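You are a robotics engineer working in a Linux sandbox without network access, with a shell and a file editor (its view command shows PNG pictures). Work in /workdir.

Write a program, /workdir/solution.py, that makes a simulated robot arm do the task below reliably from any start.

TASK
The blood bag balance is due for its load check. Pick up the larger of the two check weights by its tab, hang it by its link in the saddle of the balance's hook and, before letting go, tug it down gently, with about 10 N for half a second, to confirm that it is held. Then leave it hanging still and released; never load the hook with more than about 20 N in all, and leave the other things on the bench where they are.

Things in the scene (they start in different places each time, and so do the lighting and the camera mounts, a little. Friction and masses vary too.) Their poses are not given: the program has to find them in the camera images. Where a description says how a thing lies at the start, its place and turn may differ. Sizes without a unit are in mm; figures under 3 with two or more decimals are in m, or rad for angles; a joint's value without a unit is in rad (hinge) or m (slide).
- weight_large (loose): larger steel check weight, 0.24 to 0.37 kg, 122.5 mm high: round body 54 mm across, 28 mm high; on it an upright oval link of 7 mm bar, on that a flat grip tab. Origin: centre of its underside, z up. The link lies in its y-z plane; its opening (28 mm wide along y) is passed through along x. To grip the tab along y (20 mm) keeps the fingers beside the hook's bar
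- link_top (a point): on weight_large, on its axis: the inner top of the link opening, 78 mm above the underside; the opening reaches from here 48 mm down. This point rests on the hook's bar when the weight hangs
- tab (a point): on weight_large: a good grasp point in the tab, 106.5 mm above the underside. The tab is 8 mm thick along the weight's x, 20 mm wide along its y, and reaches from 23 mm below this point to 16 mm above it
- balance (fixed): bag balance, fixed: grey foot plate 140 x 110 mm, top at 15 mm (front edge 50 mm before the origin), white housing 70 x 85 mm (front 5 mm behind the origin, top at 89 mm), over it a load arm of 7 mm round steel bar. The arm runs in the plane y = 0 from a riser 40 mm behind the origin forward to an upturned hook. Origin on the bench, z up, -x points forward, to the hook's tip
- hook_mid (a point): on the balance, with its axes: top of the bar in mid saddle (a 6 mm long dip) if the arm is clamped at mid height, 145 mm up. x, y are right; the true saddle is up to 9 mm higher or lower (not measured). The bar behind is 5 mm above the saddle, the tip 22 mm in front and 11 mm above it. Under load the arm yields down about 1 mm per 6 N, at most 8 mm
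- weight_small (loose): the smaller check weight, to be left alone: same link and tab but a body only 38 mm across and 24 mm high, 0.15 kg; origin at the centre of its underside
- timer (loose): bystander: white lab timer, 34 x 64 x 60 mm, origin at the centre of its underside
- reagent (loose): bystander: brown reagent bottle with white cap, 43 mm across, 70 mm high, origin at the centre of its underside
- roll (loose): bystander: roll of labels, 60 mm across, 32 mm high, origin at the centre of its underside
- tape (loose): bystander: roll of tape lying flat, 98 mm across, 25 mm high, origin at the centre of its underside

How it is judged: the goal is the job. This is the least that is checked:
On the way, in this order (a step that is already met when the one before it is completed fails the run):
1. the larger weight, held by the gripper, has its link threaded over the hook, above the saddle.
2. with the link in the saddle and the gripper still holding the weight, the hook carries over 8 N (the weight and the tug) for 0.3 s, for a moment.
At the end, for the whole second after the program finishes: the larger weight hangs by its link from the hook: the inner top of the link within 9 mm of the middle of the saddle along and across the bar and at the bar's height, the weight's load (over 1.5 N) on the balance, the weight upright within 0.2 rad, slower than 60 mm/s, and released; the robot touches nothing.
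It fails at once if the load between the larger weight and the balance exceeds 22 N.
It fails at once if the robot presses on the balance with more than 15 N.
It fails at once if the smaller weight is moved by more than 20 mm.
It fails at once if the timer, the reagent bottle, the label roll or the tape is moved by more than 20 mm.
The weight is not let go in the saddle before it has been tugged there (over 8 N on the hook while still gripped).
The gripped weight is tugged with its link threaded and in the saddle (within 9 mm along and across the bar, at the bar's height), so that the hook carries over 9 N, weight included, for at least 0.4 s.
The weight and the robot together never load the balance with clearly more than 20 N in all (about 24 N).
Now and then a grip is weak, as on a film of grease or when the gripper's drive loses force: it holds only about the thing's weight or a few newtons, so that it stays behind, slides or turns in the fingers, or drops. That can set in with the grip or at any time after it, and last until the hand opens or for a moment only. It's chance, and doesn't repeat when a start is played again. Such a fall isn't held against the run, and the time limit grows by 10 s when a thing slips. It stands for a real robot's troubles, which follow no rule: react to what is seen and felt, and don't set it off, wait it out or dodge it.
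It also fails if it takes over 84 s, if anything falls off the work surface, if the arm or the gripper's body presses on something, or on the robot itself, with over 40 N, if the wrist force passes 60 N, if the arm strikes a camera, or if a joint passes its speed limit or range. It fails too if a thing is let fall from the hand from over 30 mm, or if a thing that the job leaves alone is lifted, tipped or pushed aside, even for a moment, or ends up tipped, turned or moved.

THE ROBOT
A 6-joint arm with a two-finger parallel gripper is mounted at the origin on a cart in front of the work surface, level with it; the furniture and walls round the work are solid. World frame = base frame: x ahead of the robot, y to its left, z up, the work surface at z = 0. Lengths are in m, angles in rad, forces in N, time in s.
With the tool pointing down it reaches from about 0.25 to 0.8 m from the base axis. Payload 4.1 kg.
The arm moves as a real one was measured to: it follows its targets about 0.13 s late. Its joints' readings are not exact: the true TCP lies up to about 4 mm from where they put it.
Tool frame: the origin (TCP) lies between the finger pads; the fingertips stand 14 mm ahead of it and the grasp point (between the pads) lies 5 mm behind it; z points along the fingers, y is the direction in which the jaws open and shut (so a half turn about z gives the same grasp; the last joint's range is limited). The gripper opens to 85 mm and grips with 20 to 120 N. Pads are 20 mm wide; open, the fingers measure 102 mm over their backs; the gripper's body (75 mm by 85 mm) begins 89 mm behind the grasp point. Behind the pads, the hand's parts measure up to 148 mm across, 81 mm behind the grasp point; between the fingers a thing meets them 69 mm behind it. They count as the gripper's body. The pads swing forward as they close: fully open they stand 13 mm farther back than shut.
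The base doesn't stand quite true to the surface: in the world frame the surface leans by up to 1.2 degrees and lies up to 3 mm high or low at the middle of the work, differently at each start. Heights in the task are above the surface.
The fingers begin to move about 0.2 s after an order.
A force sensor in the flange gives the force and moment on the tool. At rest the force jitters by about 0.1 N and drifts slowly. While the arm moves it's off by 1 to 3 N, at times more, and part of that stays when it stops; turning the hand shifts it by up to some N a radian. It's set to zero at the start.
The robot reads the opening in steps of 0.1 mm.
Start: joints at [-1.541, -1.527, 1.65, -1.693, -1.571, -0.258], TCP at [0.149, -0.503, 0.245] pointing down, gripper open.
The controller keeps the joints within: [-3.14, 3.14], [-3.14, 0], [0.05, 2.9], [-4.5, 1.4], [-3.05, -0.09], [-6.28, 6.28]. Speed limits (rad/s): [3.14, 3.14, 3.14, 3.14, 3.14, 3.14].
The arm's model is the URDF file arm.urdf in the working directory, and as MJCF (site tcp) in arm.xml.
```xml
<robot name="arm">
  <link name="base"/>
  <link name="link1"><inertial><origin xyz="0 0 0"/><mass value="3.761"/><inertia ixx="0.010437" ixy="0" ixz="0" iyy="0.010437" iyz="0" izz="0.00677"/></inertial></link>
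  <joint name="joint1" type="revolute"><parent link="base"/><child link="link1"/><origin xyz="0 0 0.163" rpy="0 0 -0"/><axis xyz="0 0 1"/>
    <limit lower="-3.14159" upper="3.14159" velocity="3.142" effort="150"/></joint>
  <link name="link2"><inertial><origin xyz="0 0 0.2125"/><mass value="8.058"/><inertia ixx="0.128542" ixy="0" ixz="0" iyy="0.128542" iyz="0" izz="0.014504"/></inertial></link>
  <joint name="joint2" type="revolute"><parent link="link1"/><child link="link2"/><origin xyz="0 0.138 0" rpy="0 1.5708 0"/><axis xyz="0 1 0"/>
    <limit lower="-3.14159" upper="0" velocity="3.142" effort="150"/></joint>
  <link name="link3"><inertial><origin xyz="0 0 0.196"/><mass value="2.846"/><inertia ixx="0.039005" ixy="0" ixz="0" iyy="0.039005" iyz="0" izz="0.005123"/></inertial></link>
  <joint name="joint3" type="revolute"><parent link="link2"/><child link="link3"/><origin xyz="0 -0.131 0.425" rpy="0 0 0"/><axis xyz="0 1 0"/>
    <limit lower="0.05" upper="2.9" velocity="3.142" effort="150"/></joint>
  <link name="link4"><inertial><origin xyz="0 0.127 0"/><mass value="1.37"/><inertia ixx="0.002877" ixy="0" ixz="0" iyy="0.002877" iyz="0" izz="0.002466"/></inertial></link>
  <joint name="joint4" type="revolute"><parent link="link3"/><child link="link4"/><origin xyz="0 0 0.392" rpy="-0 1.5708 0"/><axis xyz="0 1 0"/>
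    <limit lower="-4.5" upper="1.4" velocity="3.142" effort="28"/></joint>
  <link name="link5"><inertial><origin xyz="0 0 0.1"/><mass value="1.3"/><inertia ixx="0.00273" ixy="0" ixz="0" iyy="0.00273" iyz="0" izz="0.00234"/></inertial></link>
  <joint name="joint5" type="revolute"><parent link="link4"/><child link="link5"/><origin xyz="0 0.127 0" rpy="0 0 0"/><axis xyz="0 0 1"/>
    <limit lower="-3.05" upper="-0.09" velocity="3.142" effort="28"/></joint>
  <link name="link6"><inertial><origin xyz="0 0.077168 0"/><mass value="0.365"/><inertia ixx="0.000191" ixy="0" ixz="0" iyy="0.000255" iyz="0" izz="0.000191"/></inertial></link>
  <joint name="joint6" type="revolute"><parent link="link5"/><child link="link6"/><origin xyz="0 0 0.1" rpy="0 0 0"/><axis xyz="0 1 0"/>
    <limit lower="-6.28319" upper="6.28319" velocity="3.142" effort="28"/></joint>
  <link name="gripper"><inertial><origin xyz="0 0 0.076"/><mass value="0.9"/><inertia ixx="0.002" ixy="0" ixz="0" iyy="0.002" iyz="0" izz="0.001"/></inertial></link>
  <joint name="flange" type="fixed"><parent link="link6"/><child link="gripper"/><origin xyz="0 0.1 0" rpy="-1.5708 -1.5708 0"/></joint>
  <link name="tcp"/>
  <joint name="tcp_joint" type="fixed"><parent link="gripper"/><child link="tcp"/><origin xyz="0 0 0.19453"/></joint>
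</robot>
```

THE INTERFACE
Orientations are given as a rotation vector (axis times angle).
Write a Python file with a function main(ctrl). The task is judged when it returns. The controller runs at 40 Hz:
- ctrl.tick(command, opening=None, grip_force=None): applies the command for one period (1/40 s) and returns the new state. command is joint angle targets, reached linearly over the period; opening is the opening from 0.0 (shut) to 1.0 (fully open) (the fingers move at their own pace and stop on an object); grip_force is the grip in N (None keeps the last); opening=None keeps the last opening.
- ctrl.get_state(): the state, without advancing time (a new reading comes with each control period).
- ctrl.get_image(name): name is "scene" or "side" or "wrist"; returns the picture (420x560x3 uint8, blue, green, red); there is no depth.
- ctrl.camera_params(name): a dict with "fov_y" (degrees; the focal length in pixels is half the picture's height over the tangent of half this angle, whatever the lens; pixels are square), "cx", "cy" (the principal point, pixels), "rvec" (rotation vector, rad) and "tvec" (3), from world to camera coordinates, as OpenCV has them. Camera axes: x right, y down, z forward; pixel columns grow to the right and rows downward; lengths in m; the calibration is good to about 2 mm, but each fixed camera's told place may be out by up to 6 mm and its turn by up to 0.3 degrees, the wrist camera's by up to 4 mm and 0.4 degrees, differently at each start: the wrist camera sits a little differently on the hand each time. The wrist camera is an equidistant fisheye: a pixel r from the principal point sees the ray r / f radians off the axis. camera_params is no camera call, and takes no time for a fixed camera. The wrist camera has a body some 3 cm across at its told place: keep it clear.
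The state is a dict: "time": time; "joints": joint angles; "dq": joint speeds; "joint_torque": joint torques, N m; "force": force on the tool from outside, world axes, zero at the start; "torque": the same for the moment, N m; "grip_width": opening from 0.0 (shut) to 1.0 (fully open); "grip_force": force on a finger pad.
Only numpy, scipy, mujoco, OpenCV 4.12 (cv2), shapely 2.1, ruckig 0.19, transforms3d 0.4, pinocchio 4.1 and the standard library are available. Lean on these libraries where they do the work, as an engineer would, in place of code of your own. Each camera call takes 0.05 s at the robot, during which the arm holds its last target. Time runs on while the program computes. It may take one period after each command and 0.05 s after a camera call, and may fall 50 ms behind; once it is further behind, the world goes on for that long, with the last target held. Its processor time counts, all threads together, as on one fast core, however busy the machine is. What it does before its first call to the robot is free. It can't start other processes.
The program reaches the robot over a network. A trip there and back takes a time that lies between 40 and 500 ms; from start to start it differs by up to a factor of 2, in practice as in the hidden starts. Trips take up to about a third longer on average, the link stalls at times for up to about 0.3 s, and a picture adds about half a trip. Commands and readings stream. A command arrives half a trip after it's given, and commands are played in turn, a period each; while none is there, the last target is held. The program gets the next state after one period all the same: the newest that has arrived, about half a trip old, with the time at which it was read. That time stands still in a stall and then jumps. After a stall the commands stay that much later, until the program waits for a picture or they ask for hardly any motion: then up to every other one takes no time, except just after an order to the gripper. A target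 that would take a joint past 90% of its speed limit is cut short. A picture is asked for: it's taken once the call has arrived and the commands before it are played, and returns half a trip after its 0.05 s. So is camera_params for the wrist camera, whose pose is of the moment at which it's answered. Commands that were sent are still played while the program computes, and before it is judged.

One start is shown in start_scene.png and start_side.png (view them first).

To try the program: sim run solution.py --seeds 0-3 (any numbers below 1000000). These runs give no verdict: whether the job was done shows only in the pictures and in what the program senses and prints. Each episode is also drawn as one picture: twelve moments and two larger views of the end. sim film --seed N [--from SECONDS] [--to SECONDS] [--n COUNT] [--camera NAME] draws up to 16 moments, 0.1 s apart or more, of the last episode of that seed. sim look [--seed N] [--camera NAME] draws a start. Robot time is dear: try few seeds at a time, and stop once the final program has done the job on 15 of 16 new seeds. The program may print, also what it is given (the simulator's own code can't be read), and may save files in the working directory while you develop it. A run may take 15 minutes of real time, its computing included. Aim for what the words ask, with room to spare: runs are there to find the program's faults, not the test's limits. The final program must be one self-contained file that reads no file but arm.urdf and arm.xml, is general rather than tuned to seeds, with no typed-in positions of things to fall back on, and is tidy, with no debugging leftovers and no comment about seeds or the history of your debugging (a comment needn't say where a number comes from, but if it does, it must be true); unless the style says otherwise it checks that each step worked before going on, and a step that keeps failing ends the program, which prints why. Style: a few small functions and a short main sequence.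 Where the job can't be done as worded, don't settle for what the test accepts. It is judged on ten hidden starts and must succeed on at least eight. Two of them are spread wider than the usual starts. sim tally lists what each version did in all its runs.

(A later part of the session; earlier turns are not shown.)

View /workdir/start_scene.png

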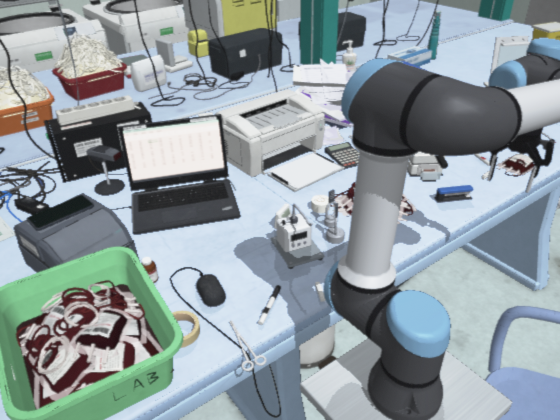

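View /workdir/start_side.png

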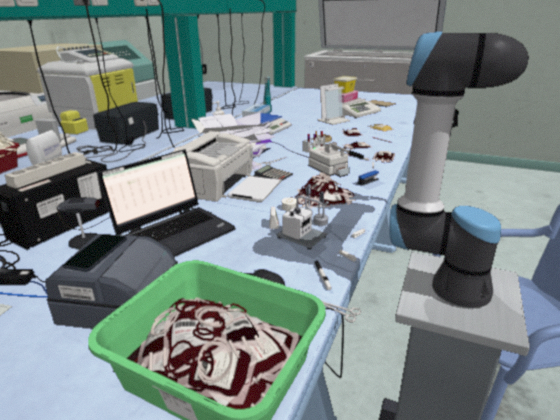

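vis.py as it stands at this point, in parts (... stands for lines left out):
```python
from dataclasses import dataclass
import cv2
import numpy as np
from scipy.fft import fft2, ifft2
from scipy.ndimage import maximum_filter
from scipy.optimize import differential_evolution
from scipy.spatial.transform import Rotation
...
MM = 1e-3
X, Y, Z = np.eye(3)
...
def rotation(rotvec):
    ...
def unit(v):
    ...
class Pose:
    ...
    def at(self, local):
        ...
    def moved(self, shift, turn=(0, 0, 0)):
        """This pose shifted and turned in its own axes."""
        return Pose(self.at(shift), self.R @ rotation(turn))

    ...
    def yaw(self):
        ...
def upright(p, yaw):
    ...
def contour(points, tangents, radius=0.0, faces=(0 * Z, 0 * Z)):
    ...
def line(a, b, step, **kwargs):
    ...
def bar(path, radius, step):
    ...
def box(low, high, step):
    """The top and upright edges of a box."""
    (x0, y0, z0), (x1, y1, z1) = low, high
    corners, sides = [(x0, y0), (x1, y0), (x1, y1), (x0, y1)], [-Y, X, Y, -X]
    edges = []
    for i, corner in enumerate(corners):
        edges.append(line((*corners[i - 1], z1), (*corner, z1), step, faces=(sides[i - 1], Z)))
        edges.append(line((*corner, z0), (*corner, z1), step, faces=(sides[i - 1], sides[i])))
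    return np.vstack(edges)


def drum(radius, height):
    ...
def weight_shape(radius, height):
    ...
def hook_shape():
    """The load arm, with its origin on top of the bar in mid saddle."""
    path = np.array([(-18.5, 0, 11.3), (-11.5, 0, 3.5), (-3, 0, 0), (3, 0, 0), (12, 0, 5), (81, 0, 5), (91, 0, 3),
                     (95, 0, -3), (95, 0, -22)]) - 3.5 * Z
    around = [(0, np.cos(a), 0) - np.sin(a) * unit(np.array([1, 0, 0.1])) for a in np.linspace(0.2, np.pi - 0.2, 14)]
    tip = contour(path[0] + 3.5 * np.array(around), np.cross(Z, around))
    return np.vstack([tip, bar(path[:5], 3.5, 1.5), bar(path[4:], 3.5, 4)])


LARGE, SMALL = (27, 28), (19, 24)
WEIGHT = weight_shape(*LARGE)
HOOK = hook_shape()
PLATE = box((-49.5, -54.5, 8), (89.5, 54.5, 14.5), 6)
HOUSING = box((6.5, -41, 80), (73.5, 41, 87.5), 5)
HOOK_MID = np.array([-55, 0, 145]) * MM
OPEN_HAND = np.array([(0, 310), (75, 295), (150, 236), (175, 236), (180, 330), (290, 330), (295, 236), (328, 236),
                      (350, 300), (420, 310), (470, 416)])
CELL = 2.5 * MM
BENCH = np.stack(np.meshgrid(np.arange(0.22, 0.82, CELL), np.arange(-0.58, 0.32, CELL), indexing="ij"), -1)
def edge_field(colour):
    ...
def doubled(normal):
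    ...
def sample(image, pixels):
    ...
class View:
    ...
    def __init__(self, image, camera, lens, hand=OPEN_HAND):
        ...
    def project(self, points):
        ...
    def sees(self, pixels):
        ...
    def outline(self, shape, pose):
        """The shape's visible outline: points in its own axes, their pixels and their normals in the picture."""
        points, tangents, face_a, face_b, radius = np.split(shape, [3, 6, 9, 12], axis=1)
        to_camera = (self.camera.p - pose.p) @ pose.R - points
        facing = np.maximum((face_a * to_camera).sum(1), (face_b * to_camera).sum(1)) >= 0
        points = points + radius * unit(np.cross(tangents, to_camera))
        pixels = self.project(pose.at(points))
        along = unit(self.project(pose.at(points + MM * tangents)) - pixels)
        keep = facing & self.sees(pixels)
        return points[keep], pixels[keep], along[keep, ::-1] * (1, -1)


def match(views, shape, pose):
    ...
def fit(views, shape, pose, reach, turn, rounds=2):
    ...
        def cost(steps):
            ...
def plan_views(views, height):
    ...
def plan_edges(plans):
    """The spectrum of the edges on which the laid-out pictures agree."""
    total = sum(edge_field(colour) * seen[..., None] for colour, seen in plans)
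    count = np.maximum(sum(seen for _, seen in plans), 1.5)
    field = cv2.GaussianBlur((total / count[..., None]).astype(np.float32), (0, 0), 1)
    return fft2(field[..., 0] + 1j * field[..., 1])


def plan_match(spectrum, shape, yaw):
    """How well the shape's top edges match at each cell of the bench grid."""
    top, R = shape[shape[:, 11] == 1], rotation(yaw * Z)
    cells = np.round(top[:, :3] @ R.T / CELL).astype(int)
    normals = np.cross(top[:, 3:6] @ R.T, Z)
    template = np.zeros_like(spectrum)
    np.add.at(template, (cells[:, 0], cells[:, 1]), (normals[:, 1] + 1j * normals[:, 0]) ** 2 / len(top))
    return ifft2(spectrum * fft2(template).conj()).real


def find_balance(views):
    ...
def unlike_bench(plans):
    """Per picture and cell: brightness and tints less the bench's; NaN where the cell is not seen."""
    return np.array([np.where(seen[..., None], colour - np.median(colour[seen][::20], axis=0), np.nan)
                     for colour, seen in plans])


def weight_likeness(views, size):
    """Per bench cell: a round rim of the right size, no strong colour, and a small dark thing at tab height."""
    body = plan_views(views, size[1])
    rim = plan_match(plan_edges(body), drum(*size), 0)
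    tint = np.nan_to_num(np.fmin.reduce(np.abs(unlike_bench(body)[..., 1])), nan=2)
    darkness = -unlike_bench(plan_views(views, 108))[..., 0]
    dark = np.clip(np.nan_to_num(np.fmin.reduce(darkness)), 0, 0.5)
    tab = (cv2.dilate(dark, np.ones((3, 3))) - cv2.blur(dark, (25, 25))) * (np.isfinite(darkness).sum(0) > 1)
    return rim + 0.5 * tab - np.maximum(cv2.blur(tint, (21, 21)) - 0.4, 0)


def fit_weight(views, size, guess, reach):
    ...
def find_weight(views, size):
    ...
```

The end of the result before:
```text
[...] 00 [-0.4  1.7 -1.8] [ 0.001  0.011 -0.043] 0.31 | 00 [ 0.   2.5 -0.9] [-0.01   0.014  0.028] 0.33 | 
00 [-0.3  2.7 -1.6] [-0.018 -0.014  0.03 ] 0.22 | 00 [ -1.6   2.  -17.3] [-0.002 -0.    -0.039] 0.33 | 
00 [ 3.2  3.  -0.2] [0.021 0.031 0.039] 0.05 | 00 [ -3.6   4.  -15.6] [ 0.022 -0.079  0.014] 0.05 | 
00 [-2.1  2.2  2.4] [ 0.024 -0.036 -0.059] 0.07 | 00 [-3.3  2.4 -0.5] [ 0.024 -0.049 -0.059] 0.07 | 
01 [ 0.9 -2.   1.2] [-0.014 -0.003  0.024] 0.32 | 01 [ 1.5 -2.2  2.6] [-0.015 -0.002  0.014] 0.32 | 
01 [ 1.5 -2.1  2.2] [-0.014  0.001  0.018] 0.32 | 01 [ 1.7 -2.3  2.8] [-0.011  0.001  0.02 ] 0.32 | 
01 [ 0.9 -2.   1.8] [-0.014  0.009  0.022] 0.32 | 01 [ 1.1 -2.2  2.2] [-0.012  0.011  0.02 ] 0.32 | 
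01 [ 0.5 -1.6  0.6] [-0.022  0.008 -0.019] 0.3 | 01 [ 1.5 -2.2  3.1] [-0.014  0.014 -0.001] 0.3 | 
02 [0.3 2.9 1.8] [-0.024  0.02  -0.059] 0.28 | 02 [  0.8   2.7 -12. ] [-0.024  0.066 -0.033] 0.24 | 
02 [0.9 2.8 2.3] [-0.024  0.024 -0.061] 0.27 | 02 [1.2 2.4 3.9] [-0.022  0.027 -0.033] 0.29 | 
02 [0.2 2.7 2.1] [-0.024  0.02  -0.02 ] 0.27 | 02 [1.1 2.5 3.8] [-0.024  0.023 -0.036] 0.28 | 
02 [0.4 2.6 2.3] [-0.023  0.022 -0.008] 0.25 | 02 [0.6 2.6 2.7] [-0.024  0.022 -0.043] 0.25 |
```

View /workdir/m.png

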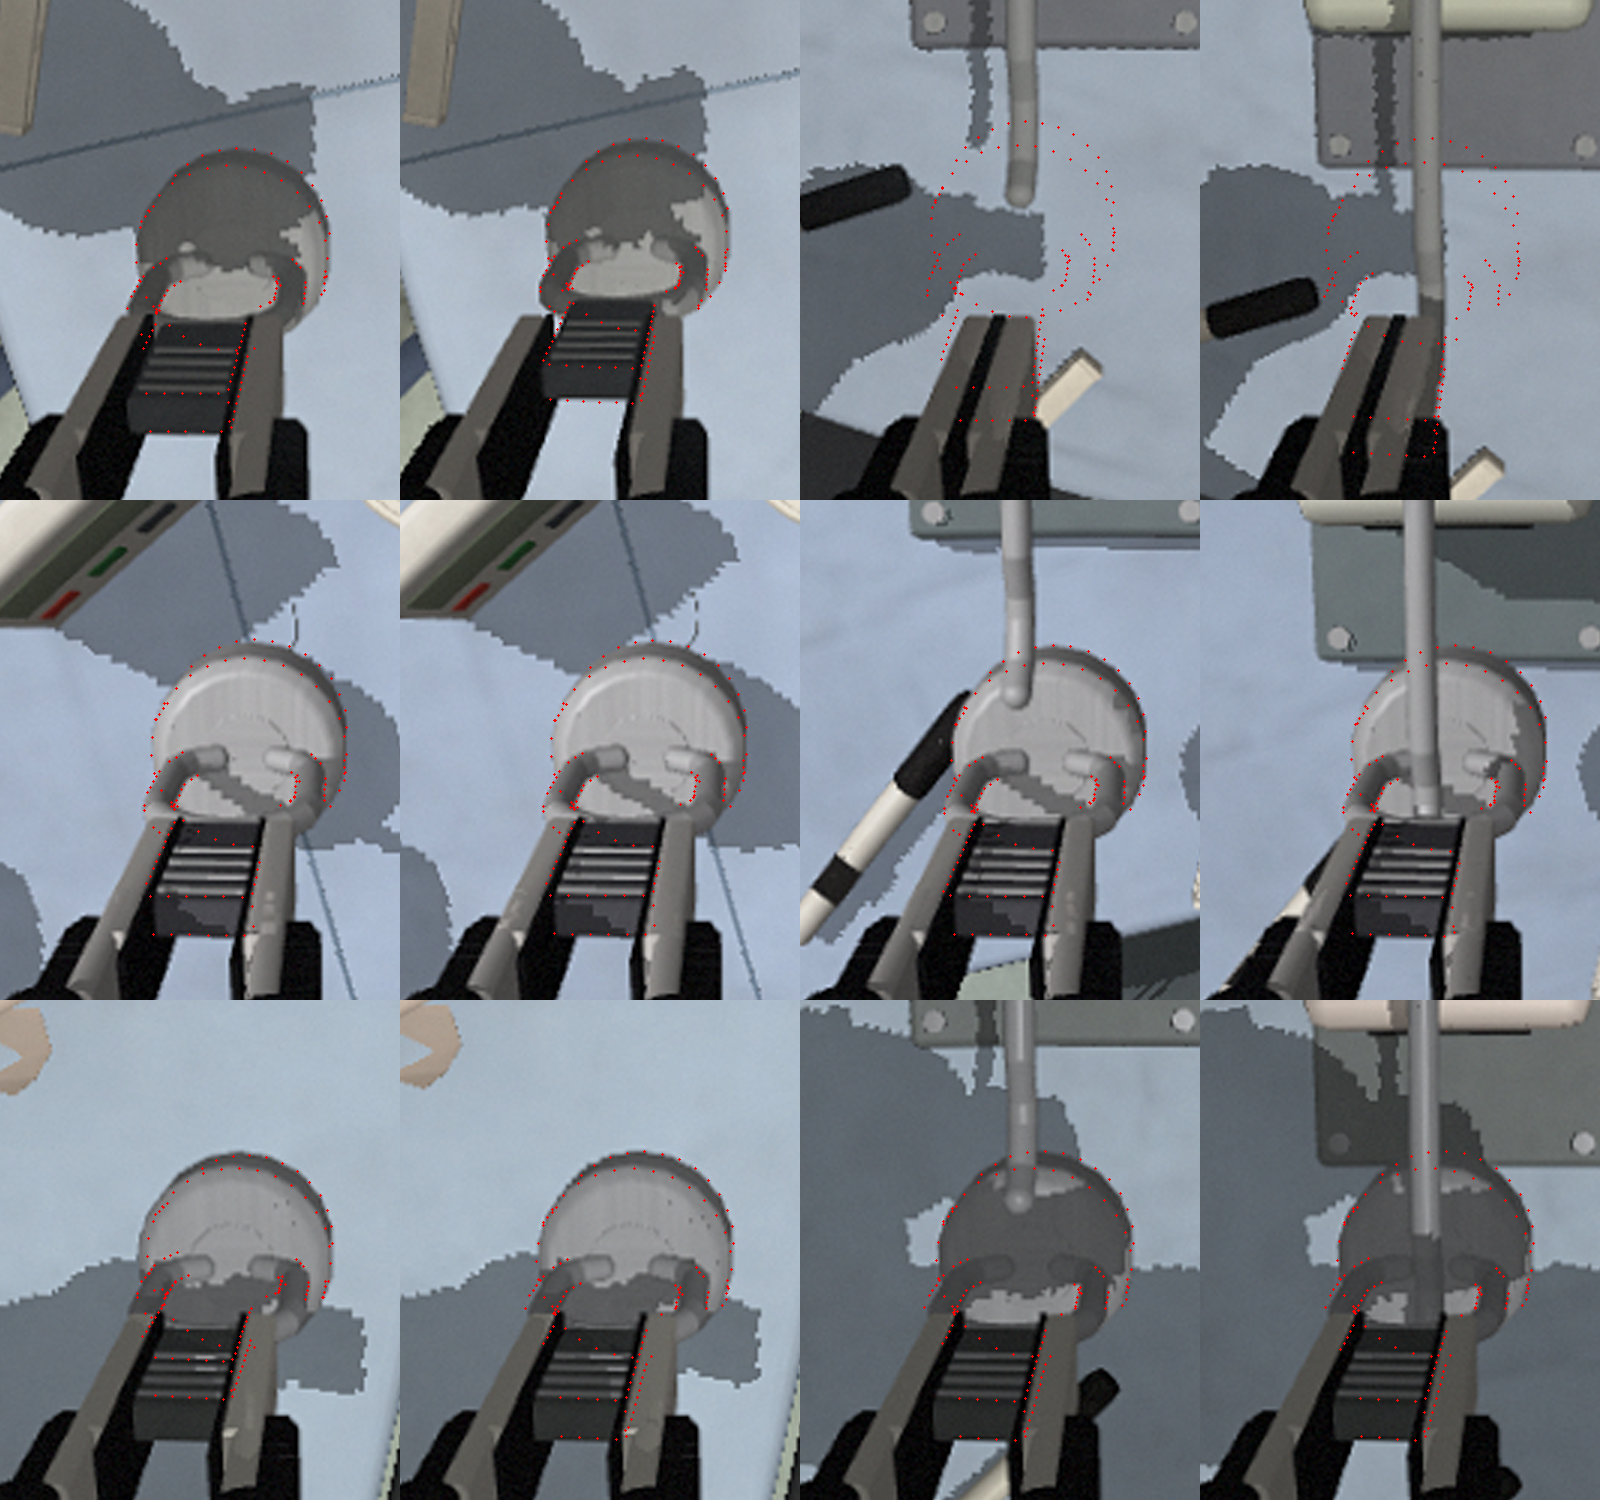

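```bash
cd /workdir; cat > solution.py <<'E'
"""Hang the larger check weight on the balance's hook, tug it to confirm that it is held, and let go.

Things are found by fitting their outlines to the edges in wrist camera pictures. The hook and the held weight
are measured with the hand turned the same way, so that an error in the camera's mount cancels out.
"""
from dataclasses import dataclass

import cv2
import mujoco
import numpy as np
import shapely
from scipy.fft import fft2, ifft2
from scipy.ndimage import maximum_filter
from scipy.optimize import differential_evolution
from scipy.spatial.transform import Rotation

cv2.setNumThreads(1)
MM = 1e-3
X, Y, Z = np.eye(3)


class Failed(Exception):
    """The job cannot go on."""


class Retry(Exception):
    """The weight is to be put back and gripped anew."""


class Dropped(Exception):
    """The weight has left the fingers."""


# ---------------------------------------------------------------- poses

def rotation(rotvec):
    return cv2.Rodrigues(np.asarray(rotvec, float))[0]


def unit(v):
    return v / (np.linalg.norm(v, axis=-1, keepdims=True) + 1e-12)


@dataclass
class Pose:
    p: np.ndarray
    R: np.ndarray

    def at(self, local):
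        return self.p + np.asarray(local) @ self.R.T

    def local(self, point):
        return (point - self.p) @ self.R

    def moved(self, shift, turn=(0, 0, 0)):
        """This pose shifted and turned in its own axes."""
        return Pose(self.at(shift), self.R @ rotation(turn))

    @property
    def yaw(self):
        return np.arctan2(self.R[1, 0], self.R[0, 0])


def upright(p, yaw):
    return Pose(np.array(p, float), rotation(yaw * Z))


def flipped(pose):
    """From a thing's axes (z up) to those of the hand over it (z down), or back."""
    return pose.moved(0 * Z, np.pi * X)


def hand_at(p, yaw):
    return flipped(upright(p, yaw))


# ---------------------------------------------------------------- shapes (sizes in mm)

def contour(points, tangents, radius=0.0, faces=(0 * Z, 0 * Z)):
    """Outline samples, a row each: point, tangent, normals of the two faces that meet there, and for a
    round bar the signed radius by which its outline stands off the point."""
    n = len(points)
    columns = [np.broadcast_to(c, (n, 3)) for c in (points * MM, tangents, *faces)]
    return np.column_stack(columns + [np.full(n, radius * MM)])


def line(a, b, step, **kind):
    a, b = np.array(a, float), np.array(b, float)
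    n = max(1, round(np.linalg.norm(b - a) / step))
    return contour(a + np.outer((np.arange(n) + 0.5) / n, b - a), unit(b - a), **kind)


def bar(path, radius, step):
    return np.vstack([line(a, b, step, radius=r) for a, b in zip(path, path[1:]) for r in (radius, -radius)])


def box(low, high, step):
    """The top and upright edges of a box."""
    (x0, y0, z0), (x1, y1, z1) = low, high
    corners, sides = [(x0, y0), (x1, y0), (x1, y1), (x0, y1)], [-Y, X, Y, -X]
    edges = []
    for i, corner in enumerate(corners):
        edges.append(line((*corners[i - 1], z1), (*corner, z1), step, faces=(sides[i - 1], Z)))
        edges.append(line((*corner, z0), (*corner, z1), step, faces=(sides[i - 1], sides[i])))
    return np.vstack(edges)


def drum(radius, height):
    angles = np.linspace(0, 2 * np.pi, 32, endpoint=False)
    out = np.outer(np.cos(angles), X) + np.outer(np.sin(angles), Y)
    rims = [contour(out * (radius - 0.7) + z * Z, np.cross(Z, out), faces=(out, cap))
            for z, cap in ((0.7, -Z), (height - 0.7, Z))]
    return np.vstack(rims + [bar([2 * Z, (height - 2) * Z], radius, 6)])


def weight_shape(radius, height):
    arc = [(0, 17.5 * np.cos(a), height + 36 + 17.5 * np.sin(a)) for a in np.linspace(0, np.pi, 9)]
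    link = [(0, 14, height + 5), (0, 17.5, height + 16), *arc, (0, -17.5, height + 16), (0, -14, height + 5)]
    tab = box((-3.8, -9.8, height + 57), (3.8, 9.8, height + 94.3), 3.5)
    return np.vstack([drum(radius, height), bar(link[:5], 3.5, 4), bar(link[-5:], 3.5, 4), tab])


def hook_shape():
    """The load arm, with its origin on top of the bar in mid saddle."""
    path = np.array([(-18.5, 0, 11.3), (-11.5, 0, 3.5), (-3, 0, 0), (3, 0, 0), (12, 0, 5), (81, 0, 5),
                     (91, 0, 3), (95, 0, -3), (95, 0, -22)]) - 3.5 * Z
    angles = np.linspace(0.2, np.pi - 0.2, 14)
    out = np.outer(np.cos(angles), Y) - np.outer(np.sin(angles), X)
    tip = contour(path[0] + 3.5 * out, np.cross(Z, out))
    return np.vstack([tip, bar(path[:5], 3.5, 1.5), bar(path[4:], 3.5, 4)])


LARGE, SMALL = (27, 28), (19, 24)        # radius and height of a weight's body
WEIGHT, HOOK = weight_shape(*LARGE), hook_shape()
PLATE = box((-49.5, -54.5, 8), (89.5, 54.5, 14.5), 6)
HOUSING = box((6.5, -41, 80), (73.5, 41, 87.5), 5)
HOOK_MID = np.array([-55, 0, 145]) * MM  # in the balance's axes
LINK_TOP = 78 * MM * Z                   # in the weight's axes
GRIP = 104 * MM * Z                      # where the TCP goes, in the weight's axes
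HELD = WEIGHT - np.r_[GRIP, np.zeros(10)]


# ---------------------------------------------------------------- vision

# Upper border of the hand in the wrist picture (column, row), open and shut on the tab.
OPEN_HAND = np.array([(0, 310), (75, 295), (150, 236), (175, 236), (180, 330), (290, 330), (295, 236),
                      (328, 236), (350, 300), (420, 310), (470, 416)])
SHUT_HAND = np.array([(0, 310), (190, 236), (212, 236), (216, 290), (250, 290), (254, 236), (275, 236), (470, 416)])
CELL = 2.5 * MM
BENCH = np.stack(np.mgrid[0.22:0.8199:CELL, -0.58:0.3199:CELL], axis=-1)
GOOD_MATCH = 0.19


def edge_field(colour):
    """Edge strength (0 to 1) along the doubled edge angle, which is blind to the sign of the contrast."""
    gx, gy = (cv2.Sobel(colour, cv2.CV_32F, *d, scale=1 / 8) for d in ((1, 0), (0, 1)))
    xx, yy, xy = (cv2.transform(g, np.ones((1, 3))) for g in (gx * gx, gy * gy, gx * gy))
    strength = np.sqrt(xx + yy) + 1e-6
    return np.dstack([xx - yy, 2 * xy]) / (strength * (strength + 0.12))[..., None]


def doubled(normals):
    return np.column_stack([normals[:, 0] ** 2 - normals[:, 1] ** 2, 2 * normals[:, 0] * normals[:, 1]])


def sample(image, pixels):
    return cv2.remap(image, pixels.astype(np.float32), None, cv2.INTER_LINEAR)


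class View:
    """A picture from the wrist's fisheye camera, with the pose from which it was taken."""

    def __init__(self, image, camera, lens, hand):
        self.camera, self.hand, self.width = camera, hand, image.shape[1]
        self.focal = image.shape[0] / 2 / np.tan(np.radians(lens["fov_y"]) / 2)
        self.centre = np.array([lens["cx"], lens["cy"]])
        brightness_and_tints = np.array([[1 / 3, 1 / 3, 1 / 3], [2, 0, -2], [-1, 2, -1]])
        colour = cv2.transform(np.log(image.astype(np.float32) + 15), brightness_and_tints)
        self.colour = cv2.GaussianBlur(colour, (0, 0), 0.7)
        self.edges = edge_field(self.colour)

    def project(self, points):
        c = self.camera.local(points)
        r = np.hypot(c[..., 0], c[..., 1]) + 1e-12
        return self.centre + c[..., :2] * (self.focal * np.arctan2(r, c[..., 2]) / r)[..., None]

    def sees(self, pixels):
        u, v = pixels[..., 0], pixels[..., 1]
        return (u > 3) & (u < self.width - 4) & (v > 3) & (v < np.interp(u, *self.hand.T))

    def outline(self, shape, pose):
        """The shape's visible outline: points in its own axes, their pixels and their normals in the picture."""
        points, tangents, face_a, face_b, radius = np.split(shape, [3, 6, 9, 12], axis=1)
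        to_camera = pose.local(self.camera.p) - points
        facing = np.maximum((face_a * to_camera).sum(1), (face_b * to_camera).sum(1)) >= 0
        points = points + radius * unit(np.cross(tangents, to_camera))
        pixels = self.project(pose.at(points))
        along = unit(self.project(pose.at(points + MM * tangents)) - pixels)
        keep = facing & self.sees(pixels)
        return points[keep], pixels[keep], along[keep, ::-1] * (1, -1)


def match(views, shape, pose):
    """Mean edge strength under the shape's outline, discounted if little of it is in view."""
    strengths = [np.zeros(len(shape) // 4)]
    for view in views:
        _, pixels, normals = view.outline(shape, pose)
        if len(pixels):
            strengths.append((sample(view.edges, pixels[None])[0] * doubled(normals)).sum(1))
    return np.concatenate(strengths).mean()


def best_step(views, shape, pose, span):
    """The shift and turn, within span, that lay the outline on the strongest edges; linearised about pose."""
    per_pixel, offsets = 4, np.linspace(-24, 24, 193)
    profiles, slopes = [], []
    for view in views:
        points, pixels, normals = view.outline(shape, pose)
        if len(points):
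            across = sample(view.edges, pixels[:, None] + offsets[:, None] * normals[:, None])
            profiles.append((across @ doubled(normals)[..., None].astype(np.float32))[..., 0])
            nudged = np.array([pose.moved(d[:3], d[3:]).at(points) for d in 1e-4 * np.eye(6)])
            slopes.append(((view.project(nudged) - pixels) * normals).sum(2).T / 1e-4)
    if not profiles:
        return np.zeros(6)
    profiles, slopes = np.vstack(profiles), per_pixel * np.vstack(slopes)
    rows = np.arange(len(profiles))[:, None] * len(offsets)

    def cost(steps):
        columns = np.clip(slopes @ steps + len(offsets) / 2, 0, len(offsets) - 1)
        return -profiles.take(rows + columns.astype(int)).mean(0)

    return differential_evolution(cost, np.c_[-span, span], x0=np.zeros(6), maxiter=35, popsize=15, tol=0.002,
                                  polish=False, vectorized=True, updating="deferred", rng=0).x


def fit(views, shape, pose, reach, turn):
    """The best pose within about reach (mm) and turn (rad) per axis, and its match."""
    for share in (1, 0.25):
        step = best_step(views, shape, pose, share * np.r_[np.array(reach) * MM, turn] + 1e-6)
        pose = pose.moved(step[:3], step[3:])
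    return pose, match(views, shape, pose)


def best_of(fits, name):
    pose, quality = max(fits, key=lambda found: found[1])
    if quality < GOOD_MATCH:
        raise Failed(f"cannot make out {name} (best match {quality:.2f})")
    return pose


def plan_views(views, height):
    """Each picture laid out on the bench grid at that height (mm), and where it has something to show."""
    points = np.dstack([BENCH, np.full(BENCH.shape[:2], height * MM)])
    pixels = [view.project(points) for view in views]
    return [(sample(view.colour, p), view.sees(p)) for view, p in zip(views, pixels)]


def plan_edges(plans):
    """The spectrum of the edges on which the laid-out pictures agree."""
    total = sum(edge_field(colour) * seen[..., None] for colour, seen in plans)
    count = np.maximum(sum(seen for _, seen in plans), 1.5)
    field = cv2.GaussianBlur((total / count[..., None]).astype(np.float32), (0, 0), 1)
    return fft2(field[..., 0] + 1j * field[..., 1])


def plan_match(spectrum, shape, yaw):
    """How well the shape's top edges match at each cell of the bench grid."""
    top, R = shape[shape[:, 9:12] @ Z == 1], rotation(yaw * Z)
    cells = np.round(top[:, :3] @ R.T / CELL).astype(int)
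    normals = np.cross(top[:, 3:6] @ R.T, Z)
    template = np.zeros_like(spectrum)
    np.add.at(template, (cells[:, 0], cells[:, 1]), (normals[:, 1] + 1j * normals[:, 0]) ** 2 / len(top))
    return ifft2(spectrum * fft2(template).conj()).real


def unlike_bench(plans):
    """Per picture and cell: brightness and tints less the bench's; NaN where the cell is not seen."""
    return np.array([np.where(seen[..., None], colour - np.median(colour[seen][::20], axis=0), np.nan)
                     for colour, seen in plans])


def weight_likeness(views, size):
    """Per bench cell: a round rim of the right size, no strong colour, and a small dark thing at tab height."""
    body = plan_views(views, size[1])
    rim = plan_match(plan_edges(body), drum(*size), 0)
    tint = np.nan_to_num(np.fmin.reduce(np.abs(unlike_bench(body)[..., 1])), nan=2)
    darkness = -unlike_bench(plan_views(views, 108))[..., 0]
    dark = np.clip(np.nan_to_num(np.fmin.reduce(darkness)), 0, 0.5)
    tab = (cv2.dilate(dark, np.ones((3, 3))) - cv2.blur(dark, (25, 25))) * (np.isfinite(darkness).sum(0) > 1)
    return rim + 0.5 * tab - np.maximum(cv2.blur(tint, (21, 21)) - 0.4, 0)


def fit_weight(views, size, guess):
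    """First the body, which is round; then the turn of link and tab; then the whole."""
    shape = weight_shape(*size)
    body, _ = fit(views, drum(*size), guess, (8, 8, 10), (0, 0, 0))
    turns = [body.moved(0 * Z, yaw * Z) for yaw in np.arange(0, np.pi, np.pi / 12)]
    return fit(views, shape, max(turns, key=lambda pose: match(views, shape, pose)), (4, 4, 6), (0.025, 0.025, 0.3))


def find_weight(views, size, name, other=None):
    score = weight_likeness(views, size)
    if other is not None:
        score[np.linalg.norm(BENCH - other.p[:2], axis=2) < 35 * MM] = -1
    peaks = np.argwhere(score == maximum_filter(score, 15))
    peaks = peaks[np.argsort(-score[tuple(peaks.T)])[:4]]
    return best_of([fit_weight(views, size, upright([*BENCH[i, j], 0], 0)) for i, j in peaks], name)


def find_hook(views):
    parts = [(plan_edges(plan_views(views, height)), shape) for height, shape in ((14.5, PLATE), (87.5, HOUSING))]
    yaws = np.radians(np.arange(-72, 73, 6))
    scores = np.array([sum(plan_match(*part, yaw) for part in parts) for yaw in yaws])
    k, i, j = np.unravel_index(scores.argmax(), scores.shape)
    guess = upright([*BENCH[i, j], 0], yaws[k])
    balance = best_of([fit(views, np.vstack([PLATE, HOUSING]), guess, (6, 6, 10), (0.02, 0.02, 0.08))], "the balance")
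    return best_of([fit(views, HOOK, balance.moved(HOOK_MID), (6, 6, 14), (0, 0.02, 0.03))], "the hook")


# ---------------------------------------------------------------- arm

RATE = 40
STROKE = 85 * MM
GRIP_FORCE = 80
LEAD = 2.4 * MM  # how far a feeling move may run ahead of the readings


class Arm:
    def __init__(self, ctrl):
        self.model = mujoco.MjModel.from_xml_path("arm.xml")
        self.data = mujoco.MjData(self.model)
        self.ctrl, self.state, self.holding = ctrl, ctrl.get_state(), False
        self.joints = np.array(self.state["joints"])
        self.pose = self.forward(self.joints)
        self.lens = ctrl.camera_params("wrist")
        R = rotation(self.lens["rvec"]).T
        self.mount = Pose(self.pose.local(-R @ self.lens["tvec"]), self.pose.R.T @ R)

    def forward(self, joints):
        self.data.qpos[:] = joints
        mujoco.mj_kinematics(self.model, self.data)
        return Pose(self.data.site_xpos[0].copy(), self.data.site_xmat[0].reshape(3, 3).copy())

    def inverse(self, pose):
        joints, jacobian = self.joints.copy(), np.zeros((6, 6))
        for _ in range(4):
            now = self.forward(joints)
            mujoco.mj_comPos(self.model, self.data)
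            mujoco.mj_jacSite(self.model, self.data, jacobian[:3], jacobian[3:], 0)
            turn = Rotation.from_matrix(pose.R @ now.R.T).as_rotvec()
            joints += np.linalg.solve(jacobian, np.r_[pose.p - now.p, turn])
        return joints

    @property
    def measured(self):
        return self.forward(self.state["joints"])

    def tick(self, pose=None, **gripper):
        if pose is not None:
            self.pose, self.joints = pose, self.inverse(pose)
        self.state = self.ctrl.tick(self.joints, **gripper)
        if self.holding and self.state["grip_width"] * STROKE < 6 * MM:
            self.holding = False
            raise Dropped
        return self.state

    def hold(self, seconds):
        return [self.tick() for _ in range(round(seconds * RATE))]

    def move(self, goal, speed=0.3, least=0.5):
        """A straight minimum-jerk move."""
        start = self.pose
        turn = Rotation.from_matrix(start.R.T @ goal.R).as_rotvec()
        distance = np.linalg.norm(goal.p - start.p)
        seconds = max(least, 1.5 * distance / speed, 2 * np.sqrt(distance),
                      np.abs(self.inverse(goal) - self.joints).max())
        for u in np.linspace(0, 1, int(seconds * RATE) + 1)[1:]:
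            u = u ** 3 * (10 - 15 * u + 6 * u * u)
            self.tick(Pose(start.p + u * (goal.p - start.p), start.R @ rotation(u * turn)))

    def shift(self, offset, **pace):
        self.move(Pose(self.pose.p + offset, self.pose.R), **pace)

    def feel(self, offset, tare, limit):
        """Shift until something pushes back with limit (N), and say whether it did. The target stays within
        LEAD of the last reading, which bounds the force however late the readings come."""
        start, direction, length = self.pose, unit(offset), np.linalg.norm(offset)
        sent = resistance = 0.0
        for _ in range(20 * RATE):
            done = (self.measured.p - start.p) @ direction
            resistance += 0.4 * ((tare - self.state["force"]) @ direction - resistance)
            if resistance > limit or done > length - MM:
                return resistance > limit
            sent = max(sent, min(sent + 0.015 / RATE, done + LEAD, length))
            self.tick(Pose(start.p + sent * direction, start.R))
        raise Failed("the arm does not follow its targets")

    def settle(self, seconds=0.3):
        """Let the arm come to rest and the readings catch up with the commands."""
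        self.hold(seconds)
        self.ctrl.camera_params("wrist")  # answered only when all commands have been played
        self.tick()

    def force(self):
        self.settle()
        return np.mean([state["force"] for state in self.hold(0.15)], axis=0)

    def set_fingers(self, width):
        self.holding = False
        self.tick(opening=width / STROKE, grip_force=GRIP_FORCE)

    def look(self):
        self.hold(0.35)
        image = self.ctrl.get_image("wrist")
        self.tick()
        camera = Pose(self.measured.at(self.mount.p), self.measured.R @ self.mount.R)
        return View(image, camera, self.lens, SHUT_HAND if self.holding else OPEN_HAND)

    def look_from(self, poses):
        views = []
        for pose in poses:
            self.move(pose, speed=0.5)
            views.append(self.look())
        return views


# ---------------------------------------------------------------- the job

SURVEY = [(0.37, -0.36), (0.37, -0.17), (0.49, -0.15), (0.49, 0.06)]  # hand positions that cover the work area
CLEAR_HEIGHT = 0.21   # a TCP height at which the empty hand passes over everything
FINGER_GAP = 50 * MM
STANDOFF = -65 * MM   # along the hook: here the weight's body is clear of the tip
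PASSING = 18 * MM     # height of the link's top over the saddle while it passes the tip
WEIGHT_LOAD, TUG, MAX_LOAD = 3.0, 10.0, 18.5     # N
SOFTEST, STIFFEST = 2.7 / MM, 6.5 / MM           # N/m, of arm, pads and hook in series


def survey(arm):
    views = arm.look_from([hand_at((x, y, 0.32), 0) for x, y in SURVEY])
    large = find_weight(views, LARGE, "the larger weight")
    return find_hook(views), large, find_weight(views, SMALL, "the smaller weight", other=large)


def view_pair(arm, target, yaw, back, height):
    """Two pictures from either side of the target, the nearer side first."""
    frame = upright([*target[:2], height], yaw)
    poses = [flipped(frame.moved((-back, arm.mount.p[1] + side, 0))) for side in (0.08, -0.08)]
    return arm.look_from(sorted(poses, key=lambda pose: np.linalg.norm(pose.p - arm.pose.p)))


def measure_hook(arm, hook):
    views = view_pair(arm, hook.p, hook.yaw, 0.055, CLEAR_HEIGHT)
    hook = best_of([fit(views, HOOK, hook, (6, 6, 8), (0, 0.02, 0.04))], "the hook from close by")
    return upright(hook.p, hook.yaw)


def measure_grasp(arm, weight, hook):
    """The hand's pose on the tab: of the two possible ones, the one turned more like the hook."""
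    def yaw_of(pose):
        return hook.yaw + (pose.yaw - hook.yaw + np.pi / 2) % np.pi - np.pi / 2

    views = view_pair(arm, weight.p, yaw_of(weight), 0.03, CLEAR_HEIGHT)
    weight = best_of([fit_weight(views, LARGE, weight)], "the larger weight from close by")
    return hand_at(weight.at(GRIP), yaw_of(weight))


def check_grip(arm):
    """Where the link's top is from the TCP, in upright axes; raises Retry unless the grip is sound."""
    view = arm.look()
    if arm.state["grip_force"] < GRIP_FORCE / 2:
        raise Retry(f"the grip is weak ({arm.state['grip_force']:.0f} N)")
    hand = flipped(arm.measured)
    fits = [fit([view], HELD, hand.moved(-slide * MM * Z), (3, 6, 4), (0.025, 0.08, 0.05)) for slide in (-1, 6, 13, 20)]
    held, quality = max(fits, key=lambda found: found[1])
    if quality < GOOD_MATCH or hand.local(held.p)[2] < -5 * MM or held.R[2, 2] < np.cos(0.09):
        raise Retry("the weight has slid or turned in the fingers")
    return hand.local(held.at(LINK_TOP - GRIP))


def pick(arm, grasp):
    """Grip the tab and lift the weight just clear of the bench."""
    arm.set_fingers(FINGER_GAP)
    arm.move(Pose(np.r_[grasp.p[:2], CLEAR_HEIGHT - 0.02], grasp.R))
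    arm.move(grasp, speed=0.15)
    arm.hold(0.2)
    arm.set_fingers(0)
    arm.settle(0.7)
    if not 12 * MM < arm.state["grip_width"] * STROKE < 22 * MM:
        raise Retry("the fingers did not close on the tab")
    arm.holding = True
    arm.shift(14 * MM * Z)
    return check_grip(arm)


def route(start, goal, hook, small):
    """The shortest way, with one bend at most, that keeps the carried weight off the balance and the small weight."""
    housing = shapely.Polygon(hook.at([(0.06, -0.043, 0), (0.13, -0.043, 0), (0.13, 0.043, 0), (0.06, 0.043, 0)]))
    balance = housing | shapely.LineString(hook.at([-0.022 * X, 0.06 * X]))
    bends = np.vstack([goal[:2], np.mgrid[0.33:0.6:0.015, -0.45:0.25:0.015].reshape(2, -1).T])
    ways = shapely.linestrings(np.stack(np.broadcast_arrays(start[:2], bends, goal[:2]), axis=1))
    cost = shapely.length(ways)
    for obstacle, wanted in ((balance, 0.06), (shapely.Point(small.p), 0.085)):
        gap = shapely.distance(ways, obstacle)
        cost += np.where(gap < 0.036, np.inf, 10 * np.maximum(wanted - gap, 0))
    if np.isinf(cost.min()):
        raise Failed("there is no clear way between the weight and the hook")
    return bends[cost.argmin()] if cost.argmin() else None


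def carry(arm, goal, hook, small):
    """Level, at the goal's height."""
    bend = route(arm.pose.p, goal.p, hook, small)
    arm.shift((goal.p - arm.pose.p)[2] * Z, speed=0.15, least=0)
    if bend is not None:
        arm.move(Pose(np.r_[bend, goal.p[2]], goal.R), speed=0.2)
    arm.move(goal, speed=0.2)


def hand_for(hook, link, along, above):
    """The hand's pose that puts the link's top there, relative to the saddle."""
    return flipped(hook.moved(np.array([along, 0, above]) - link))


def thread(arm, hook, link):
    """Pass the link over the tip and lower it into the saddle; returns the force reading with the weight hanging free."""
    arm.move(hand_for(hook, link, -28 * MM, PASSING), speed=0.08)
    tare = arm.force()
    if arm.feel(hook.R @ (13 * MM * X), tare, 3.5):
        raise Retry("the link struck the hook's tip")
    arm.move(hand_for(hook, link, 0, PASSING))
    if not arm.feel(-(PASSING + 8 * MM) * Z, tare, WEIGHT_LOAD - 0.7):
        arm.move(hand_for(hook, link, 0, PASSING))
        raise Retry("the link did not meet the saddle")
    return tare


def load_hook(arm, tare, target, tolerance):
    """Raise or lower the hand until the hook carries target (N), in steps that cannot overload it."""
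    lowest = arm.pose.p[2] - 32 * MM
    for _ in range(25):
        load = (arm.force() - tare)[2]
        if abs(target - load) < tolerance:
            return
        step = min((target - load) / SOFTEST, (MAX_LOAD - load) / STIFFEST)
        if arm.pose.p[2] - step < lowest:
            break
        arm.shift(-step * Z, least=0.2)
    raise Failed(f"the hook carries {load:.1f} N and cannot be brought to {target:.0f} N")


def tug(arm, tare):
    for _ in range(4):
        load_hook(arm, tare, WEIGHT_LOAD + TUG, 1.2)
        pulls = [(state["force"] - tare)[2] - WEIGHT_LOAD for state in arm.hold(0.3)]
        if min(pulls) > 0.75 * TUG:
            print(f"tugged with {np.mean(pulls):.1f} N")
            return load_hook(arm, tare, WEIGHT_LOAD, 2.0)
    raise Failed("the tug keeps giving way")


def release(arm, hook):
    arm.set_fingers(FINGER_GAP)
    arm.settle(0.7)
    if arm.state["grip_width"] * STROKE < FINGER_GAP - 10 * MM:
        raise Failed("the fingers did not open")
    arm.shift(0.06 * Z)
    arm.set_fingers(STROKE)
    views = view_pair(arm, hook.p, hook.yaw, 0.03, arm.pose.p[2] + 0.02)
    weight = best_of([fit(views, WEIGHT, hook.moved(-LINK_TOP), (8, 6, 6), (0.08, 0.08, 0.3))], "the weight on the hook")
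    offset = hook.local(weight.at(LINK_TOP))
    if np.abs(offset).max() > 7 * MM:
        raise Failed(f"the weight hangs {np.round(offset / MM)} mm off the saddle")
    print(f"the weight hangs in the saddle, {np.round(offset / MM, 1)} mm from its middle")


def put_back(arm, grasp, hook, small):
    """Stand the weight where it was picked up, and open the hand."""
    if np.linalg.norm((arm.pose.p - grasp.p)[:2]) > 5 * MM:
        arm.shift(hook.R @ ((STANDOFF - hook.local(arm.pose.p)[0]) * X), speed=0.1, least=0)
        carry(arm, Pose(np.r_[grasp.p[:2], arm.pose.p[2]], grasp.R), hook, small)
        arm.move(Pose(grasp.p + 35 * MM * Z, grasp.R), speed=0.15)
    arm.feel((grasp.p - arm.pose.p)[2] * Z, arm.force(), WEIGHT_LOAD + 1)
    arm.set_fingers(FINGER_GAP)
    arm.settle(0.5)


def rise(arm):
    arm.set_fingers(FINGER_GAP)
    arm.hold(0.4)
    arm.shift(max(CLEAR_HEIGHT - arm.pose.p[2], 0) * Z)
    arm.set_fingers(STROKE)


def bring_to_saddle(arm, grasp, hook, small):
    """One attempt; returns the force tare, or None if the weight had to be put back."""
    try:
        link = pick(arm, grasp)
        ahead = hook.local(arm.pose.p)
        if ahead[0] > STANDOFF and abs(ahead[1]) < 0.045:
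            arm.shift(hook.R @ ((STANDOFF - ahead[0]) * X), speed=0.1)
        carry(arm, hand_for(hook, link, STANDOFF, PASSING), hook, small)
        return thread(arm, hook, check_grip(arm))
    except Retry as why:
        print(f"putting the weight back: {why}")
        put_back(arm, grasp, hook, small)


def hang(arm, weight, hook, small):
    for _ in range(4):
        try:
            tare = bring_to_saddle(arm, measure_grasp(arm, weight, hook), hook, small)
            if tare is not None:
                return tare
            rise(arm)
        except Dropped:
            print("the weight fell from the fingers")
            spot = arm.measured.p
            rise(arm)
            weight = find_weight(view_pair(arm, spot, hook.yaw, 0.02, 0.28), LARGE, "the fallen weight", other=small)
    raise Failed("the weight could not be brought to the hook in four attempts")


def main(ctrl):
    arm = Arm(ctrl)
    try:
        hook, large, small = survey(arm)
        hook = measure_hook(arm, hook)
        tare = hang(arm, large, hook, small)
        tug(arm, tare)
        release(arm, hook)
    except Failed as why:
        print(f"stopped: {why}")
    except Dropped:
        print("stopped: the weight left the fingers during the tug")
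E
cat > devtail.py <<'E'

# ---- development wrapper
import pickle, glob
np.set_printoptions(suppress=True, linewidth=200)
_LOG=[]; _V=[]; _A=[]; _F=[]
_tick=Arm.tick
def tick(self,pose=None,**g):
    _A[:]=[self]
    if HOOKFN: g=HOOKFN(self,g)
    try: return _tick(self,pose,**g)
    finally: _LOG.append((self.pose.p.copy(),self.measured.p,self.state))
Arm.tick=tick
_vi=View.__init__
def vi(self,image,camera,lens,hand):
    _vi(self,image,camera,lens,hand); self.i=len(_V); _V.append((image,camera.p,camera.R,hand))
View.__init__=vi
_bo=best_of
def best_of(fits,name):
    p,q=max(fits,key=lambda f:f[1]); print(f"{_A[0].state['time']:.1f} {name}",np.round(p.p*1e3,1),round(np.degrees(p.yaw),1),np.round(p.R[:2,2],2),[round(float(f[1]),2) for f in fits])
    return _bo(fits,name)
PHASE=['']
def _wrap(n):
    f=globals()[n]
    def w(*a,**k):
        PHASE[0]=n; t=_A[0].state['time']; i=len(_LOG); r=f(*a,**k)
        print(f"{t:.1f}-{_A[0].state['time']:.1f} {n}", np.round(r*1e3,1) if n=='check_grip' else '' if r is None else np.round(r,2) if n=='thread' else '', f"link over saddle {(_A[0].pose.p+a[2]-a[1].p)[2]*1e3:.1f}" if n=='thread' else '')
        if n=='tug':
            L=np.array([(s['time'],(s['force']-a[1])[2],*(s['force']-a[1])[:2]) for _,_,s in _LOG[i:]]); hi=L[L[:,1]>11]
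            print('   peak load %.1f, over 11 N for %.2f s, lateral'%(L[:,1].max(),hi[-1,0]-hi[0,0]),np.round(hi[:,2:].mean(0),1),'end %.1f'%L[-5:,1].mean())
        return r
    globals()[n]=w
for _n in ('check_grip','carry','thread','tug','release','put_back'): _wrap(_n)
_main=main
def main(ctrl):
    try: _main(ctrl)
    finally:
        n='data/d%d.pkl'%(int(abs(_A[0].lens['cx']*1000))); print(n,'min grip',min([s['grip_force'] for _,_,s in _LOG if 14<s['grip_width']*85<21] or [0]))
        pickle.dump((_V,_A[0].lens,_LOG),open(n,'wb'))
HOOKFN=None
E
cat solution.py devtail.py > dev.py; sim run dev.py --seeds 0-3
```

```text
seed 0: ran (51.34 s, 1.81 s of it while the program computed)
  peaks (forces smoothed over 0.04 s; joint_speed as a share of its limit): {'wrist_N': 19.2, 'joint_speed': 0.55}
  printed:
    6.2 the larger weight [ 430.9 -214.2   -6.1] 8.1 [-0.01 -0.01] [0.26, 0.05, 0.12, 0.04]
    6.2 the balance [563.3  -4.4   5.4] -17.1 [-0.02 -0.02] [0.33]
    6.2 the hook [510.4   7.3 155.5] -16.5 [-0.02 -0.02] [0.41]
    6.2 the smaller weight [ 477.1 -112.1    4.2] 160.0 [-0.02 -0.01] [0.02, 0.28, 0.08, 0.03]
    10.6 the hook from close by [513.    7.1 154.3] -15.5 [-0.01 -0.02] [0.4]
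    13.4 the larger weight from close by [ 432.1 -213.3    2.5] 179.9 [ 0.01 -0.02] [0.28]
    16.5-17.2 check_grip [ -1.8  -0.4 -27.3] 
    17.2-20.1 carry  
    20.1-20.8 check_grip [ -1.3  -0.6 -26.1] 
    20.8-28.3 thread [-7.39 -1.61 -3.18] link over saddle -4.7
    stopped: the hook carries 0.3 N and cannot be brought to 13 N
    data/d276680.pkl min grip 27.981875942025574
seed 1: ran (58.23 s, 2.69 s of it while the program computed)
  peaks (forces smoothed over 0.04 s; joint_speed as a share of its limit): {'wrist_N': 10.62, 'joint_speed': 0.59}
  printed:
    6.2 the larger weight [ 377.1 -274.7    4.6] 79.2 [ 0.03 -0.  ] [0.25, 0.09, 0.07, 0.09]
    6.2 the balance [516.6  -0.3   1.3] 18.0 [ 0.01 -0.01] [0.32]
    6.2 the hook [467.1 -17.9 147.8] 18.0 [ 0.02 -0.  ] [0.36]
    6.2 the smaller weight [ 461.5 -177.1   -1.8] 0.0 [-0.02  0.  ] [0.21, 0.13, 0.02, 0.12]
    10.4 the hook from close by [468.2 -17.4 143.8] 18.1 [ 0.01 -0.01] [0.37]
    14.0 the larger weight from close by [ 374.5 -279.1    7.9] 79.4 [0.03 0.01] [0.27]
    17.2-17.8 check_grip [  0.    2.7 -27.4] 
    17.8-20.8 carry  
    putting the weight back: the weight has slid or turned in the fingers
    21.5-24.1 carry  
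    21.5-30.7 put_back  
    34.4 the larger weight from close by [ 374.5 -278.9    6.8] 79.5 [0.03 0.01] [0.27]
    37.5-38.2 check_grip [ -0.3   2.9 -27.8] 
    38.2-41.4 carry  
    41.4-42.0 check_grip [ -0.1   2.7 -27.4] 
    42.0-48.5 thread [ 0.31  6.9  -2.25] link over saddle -2.2
    tugged with 10.5 N
    48.5-52.7 tug  
       peak load 13.7, over 11 N for 2.25 s, lateral [-1.2 -0.4] end 2.7
    56.8 the weight on the hook [465.9 -18.1  61.6] 18.1 [ 0.03 -0.01] [0.22]
    the weight hangs in the saddle, [-0.6 -1.5 -4.2] mm from its middle
    52.7-56.8 release  
    data/d276680.pkl min grip 0.3294526319950819
seed 2: ran (40.88 s, 2.38 s of it while the program computed)
  peaks (forces smoothed over 0.04 s; joint_speed as a share of its limit): {'wrist_N': 12.2, 'joint_speed': 0.59}
  printed:
    6.4 the larger weight [ 395.6 -321.4   -4.8] 3.2 [-0.01 -0.01] [0.08, 0.35, 0.18, 0.11]
    6.4 the balance [606.8  57.2  -0.4] -14.8 [-0.01  0.01] [0.37]
    6.4 the hook [552.3  68.  139.6] -13.7 [-0.01  0.01] [0.5]
    6.4 the smaller weight [ 445.  -207.     0.2] 141.3 [-0.01 -0.  ] [0.28, 0.15, 0.11, 0.1]
    10.9 the hook from close by [553.9  68.2 140.5] -13.2 [-0.01  0.  ] [0.4]
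    14.4 the larger weight from close by [ 393.4 -320.2   -5.6] 2.8 [ 0.   -0.02] [0.33]
    17.7-18.4 check_grip [ -1.2  -0.2 -27.4] 
    18.4-22.6 carry  
    22.6-23.4 check_grip [ -1.1  -0.2 -27.5] 
    23.4-30.9 thread [-0.47  1.43 -2.38] link over saddle -6.2
    tugged with 11.0 N
    30.9-35.1 tug  
       peak load 14.2, over 11 N for 1.71 s, lateral [-3.8  0.9] end 3.3
    39.4 the weight on the hook [554.6  69.6  60.1] -14.9 [-0.   -0.03] [0.29]
    the weight hangs in the saddle, [ 0.9 -1.  -2.5] mm from its middle
    35.1-39.4 release  
    data/d276680.pkl min grip 29.204431151285434
seed 3: ran (43.04 s, 2.4 s of it while the program computed)
  peaks (forces smoothed over 0.04 s; joint_speed as a share of its limit): {'wrist_N': 8.64, 'joint_speed': 0.59}
  printed:
    6.5 the larger weight [ 485. -208.    0.] 96.6 [0.02 0.01] [0.33, 0.13, 0.09, 0.06]
    6.5 the balance [501.8 -30.9  -1.1] 6.9 [-0.02 -0.01] [0.33]
    6.5 the hook [442.9 -39.1 140.8] 6.2 [-0.04 -0.01] [0.4]
    6.5 the smaller weight [ 415.8 -148.    -3.5] 34.7 [-0.01 -0.02] [0.28, 0.12, 0.06, 0.06]
    11.3 the hook from close by [446.4 -38.2 137.4] 7.0 [-0.03 -0.01] [0.4]
    15.5 the larger weight from close by [ 484.5 -209.9   -2.3] 97.1 [-0.01  0.  ] [0.29]
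    21.2-21.9 check_grip [ -0.4   0.5 -26.2] 
    21.9-25.8 carry  
    25.8-26.5 check_grip [ -0.9   0.7 -27.5] 
    26.5-33.8 thread [-2.09 -0.71 -3.93] link over saddle -4.8
    tugged with 8.8 N
    33.8-37.3 tug  
       peak load 12.1, over 11 N for 1.42 s, lateral [-2.5  1.8] end 3.4
    41.5 the weight on the hook [447.1 -38.3  57.5] 5.7 [ 0.   -0.01] [0.24]
    the weight hangs in the saddle, [ 0.7 -1.2 -1.9] mm from its middle
    37.3-41.5 release  
    data/d276680.pkl min grip 9.458906650543213
seed 0 drawn, picture: /workdir/pics/film_16_0.png
seed 1 drawn, picture: /workdir/pics/film_16_1.png
seed 2 drawn, picture: /workdir/pics/film_16_2.png
seed 3 drawn, picture: /workdir/pics/film_16_3.png
4 run
```

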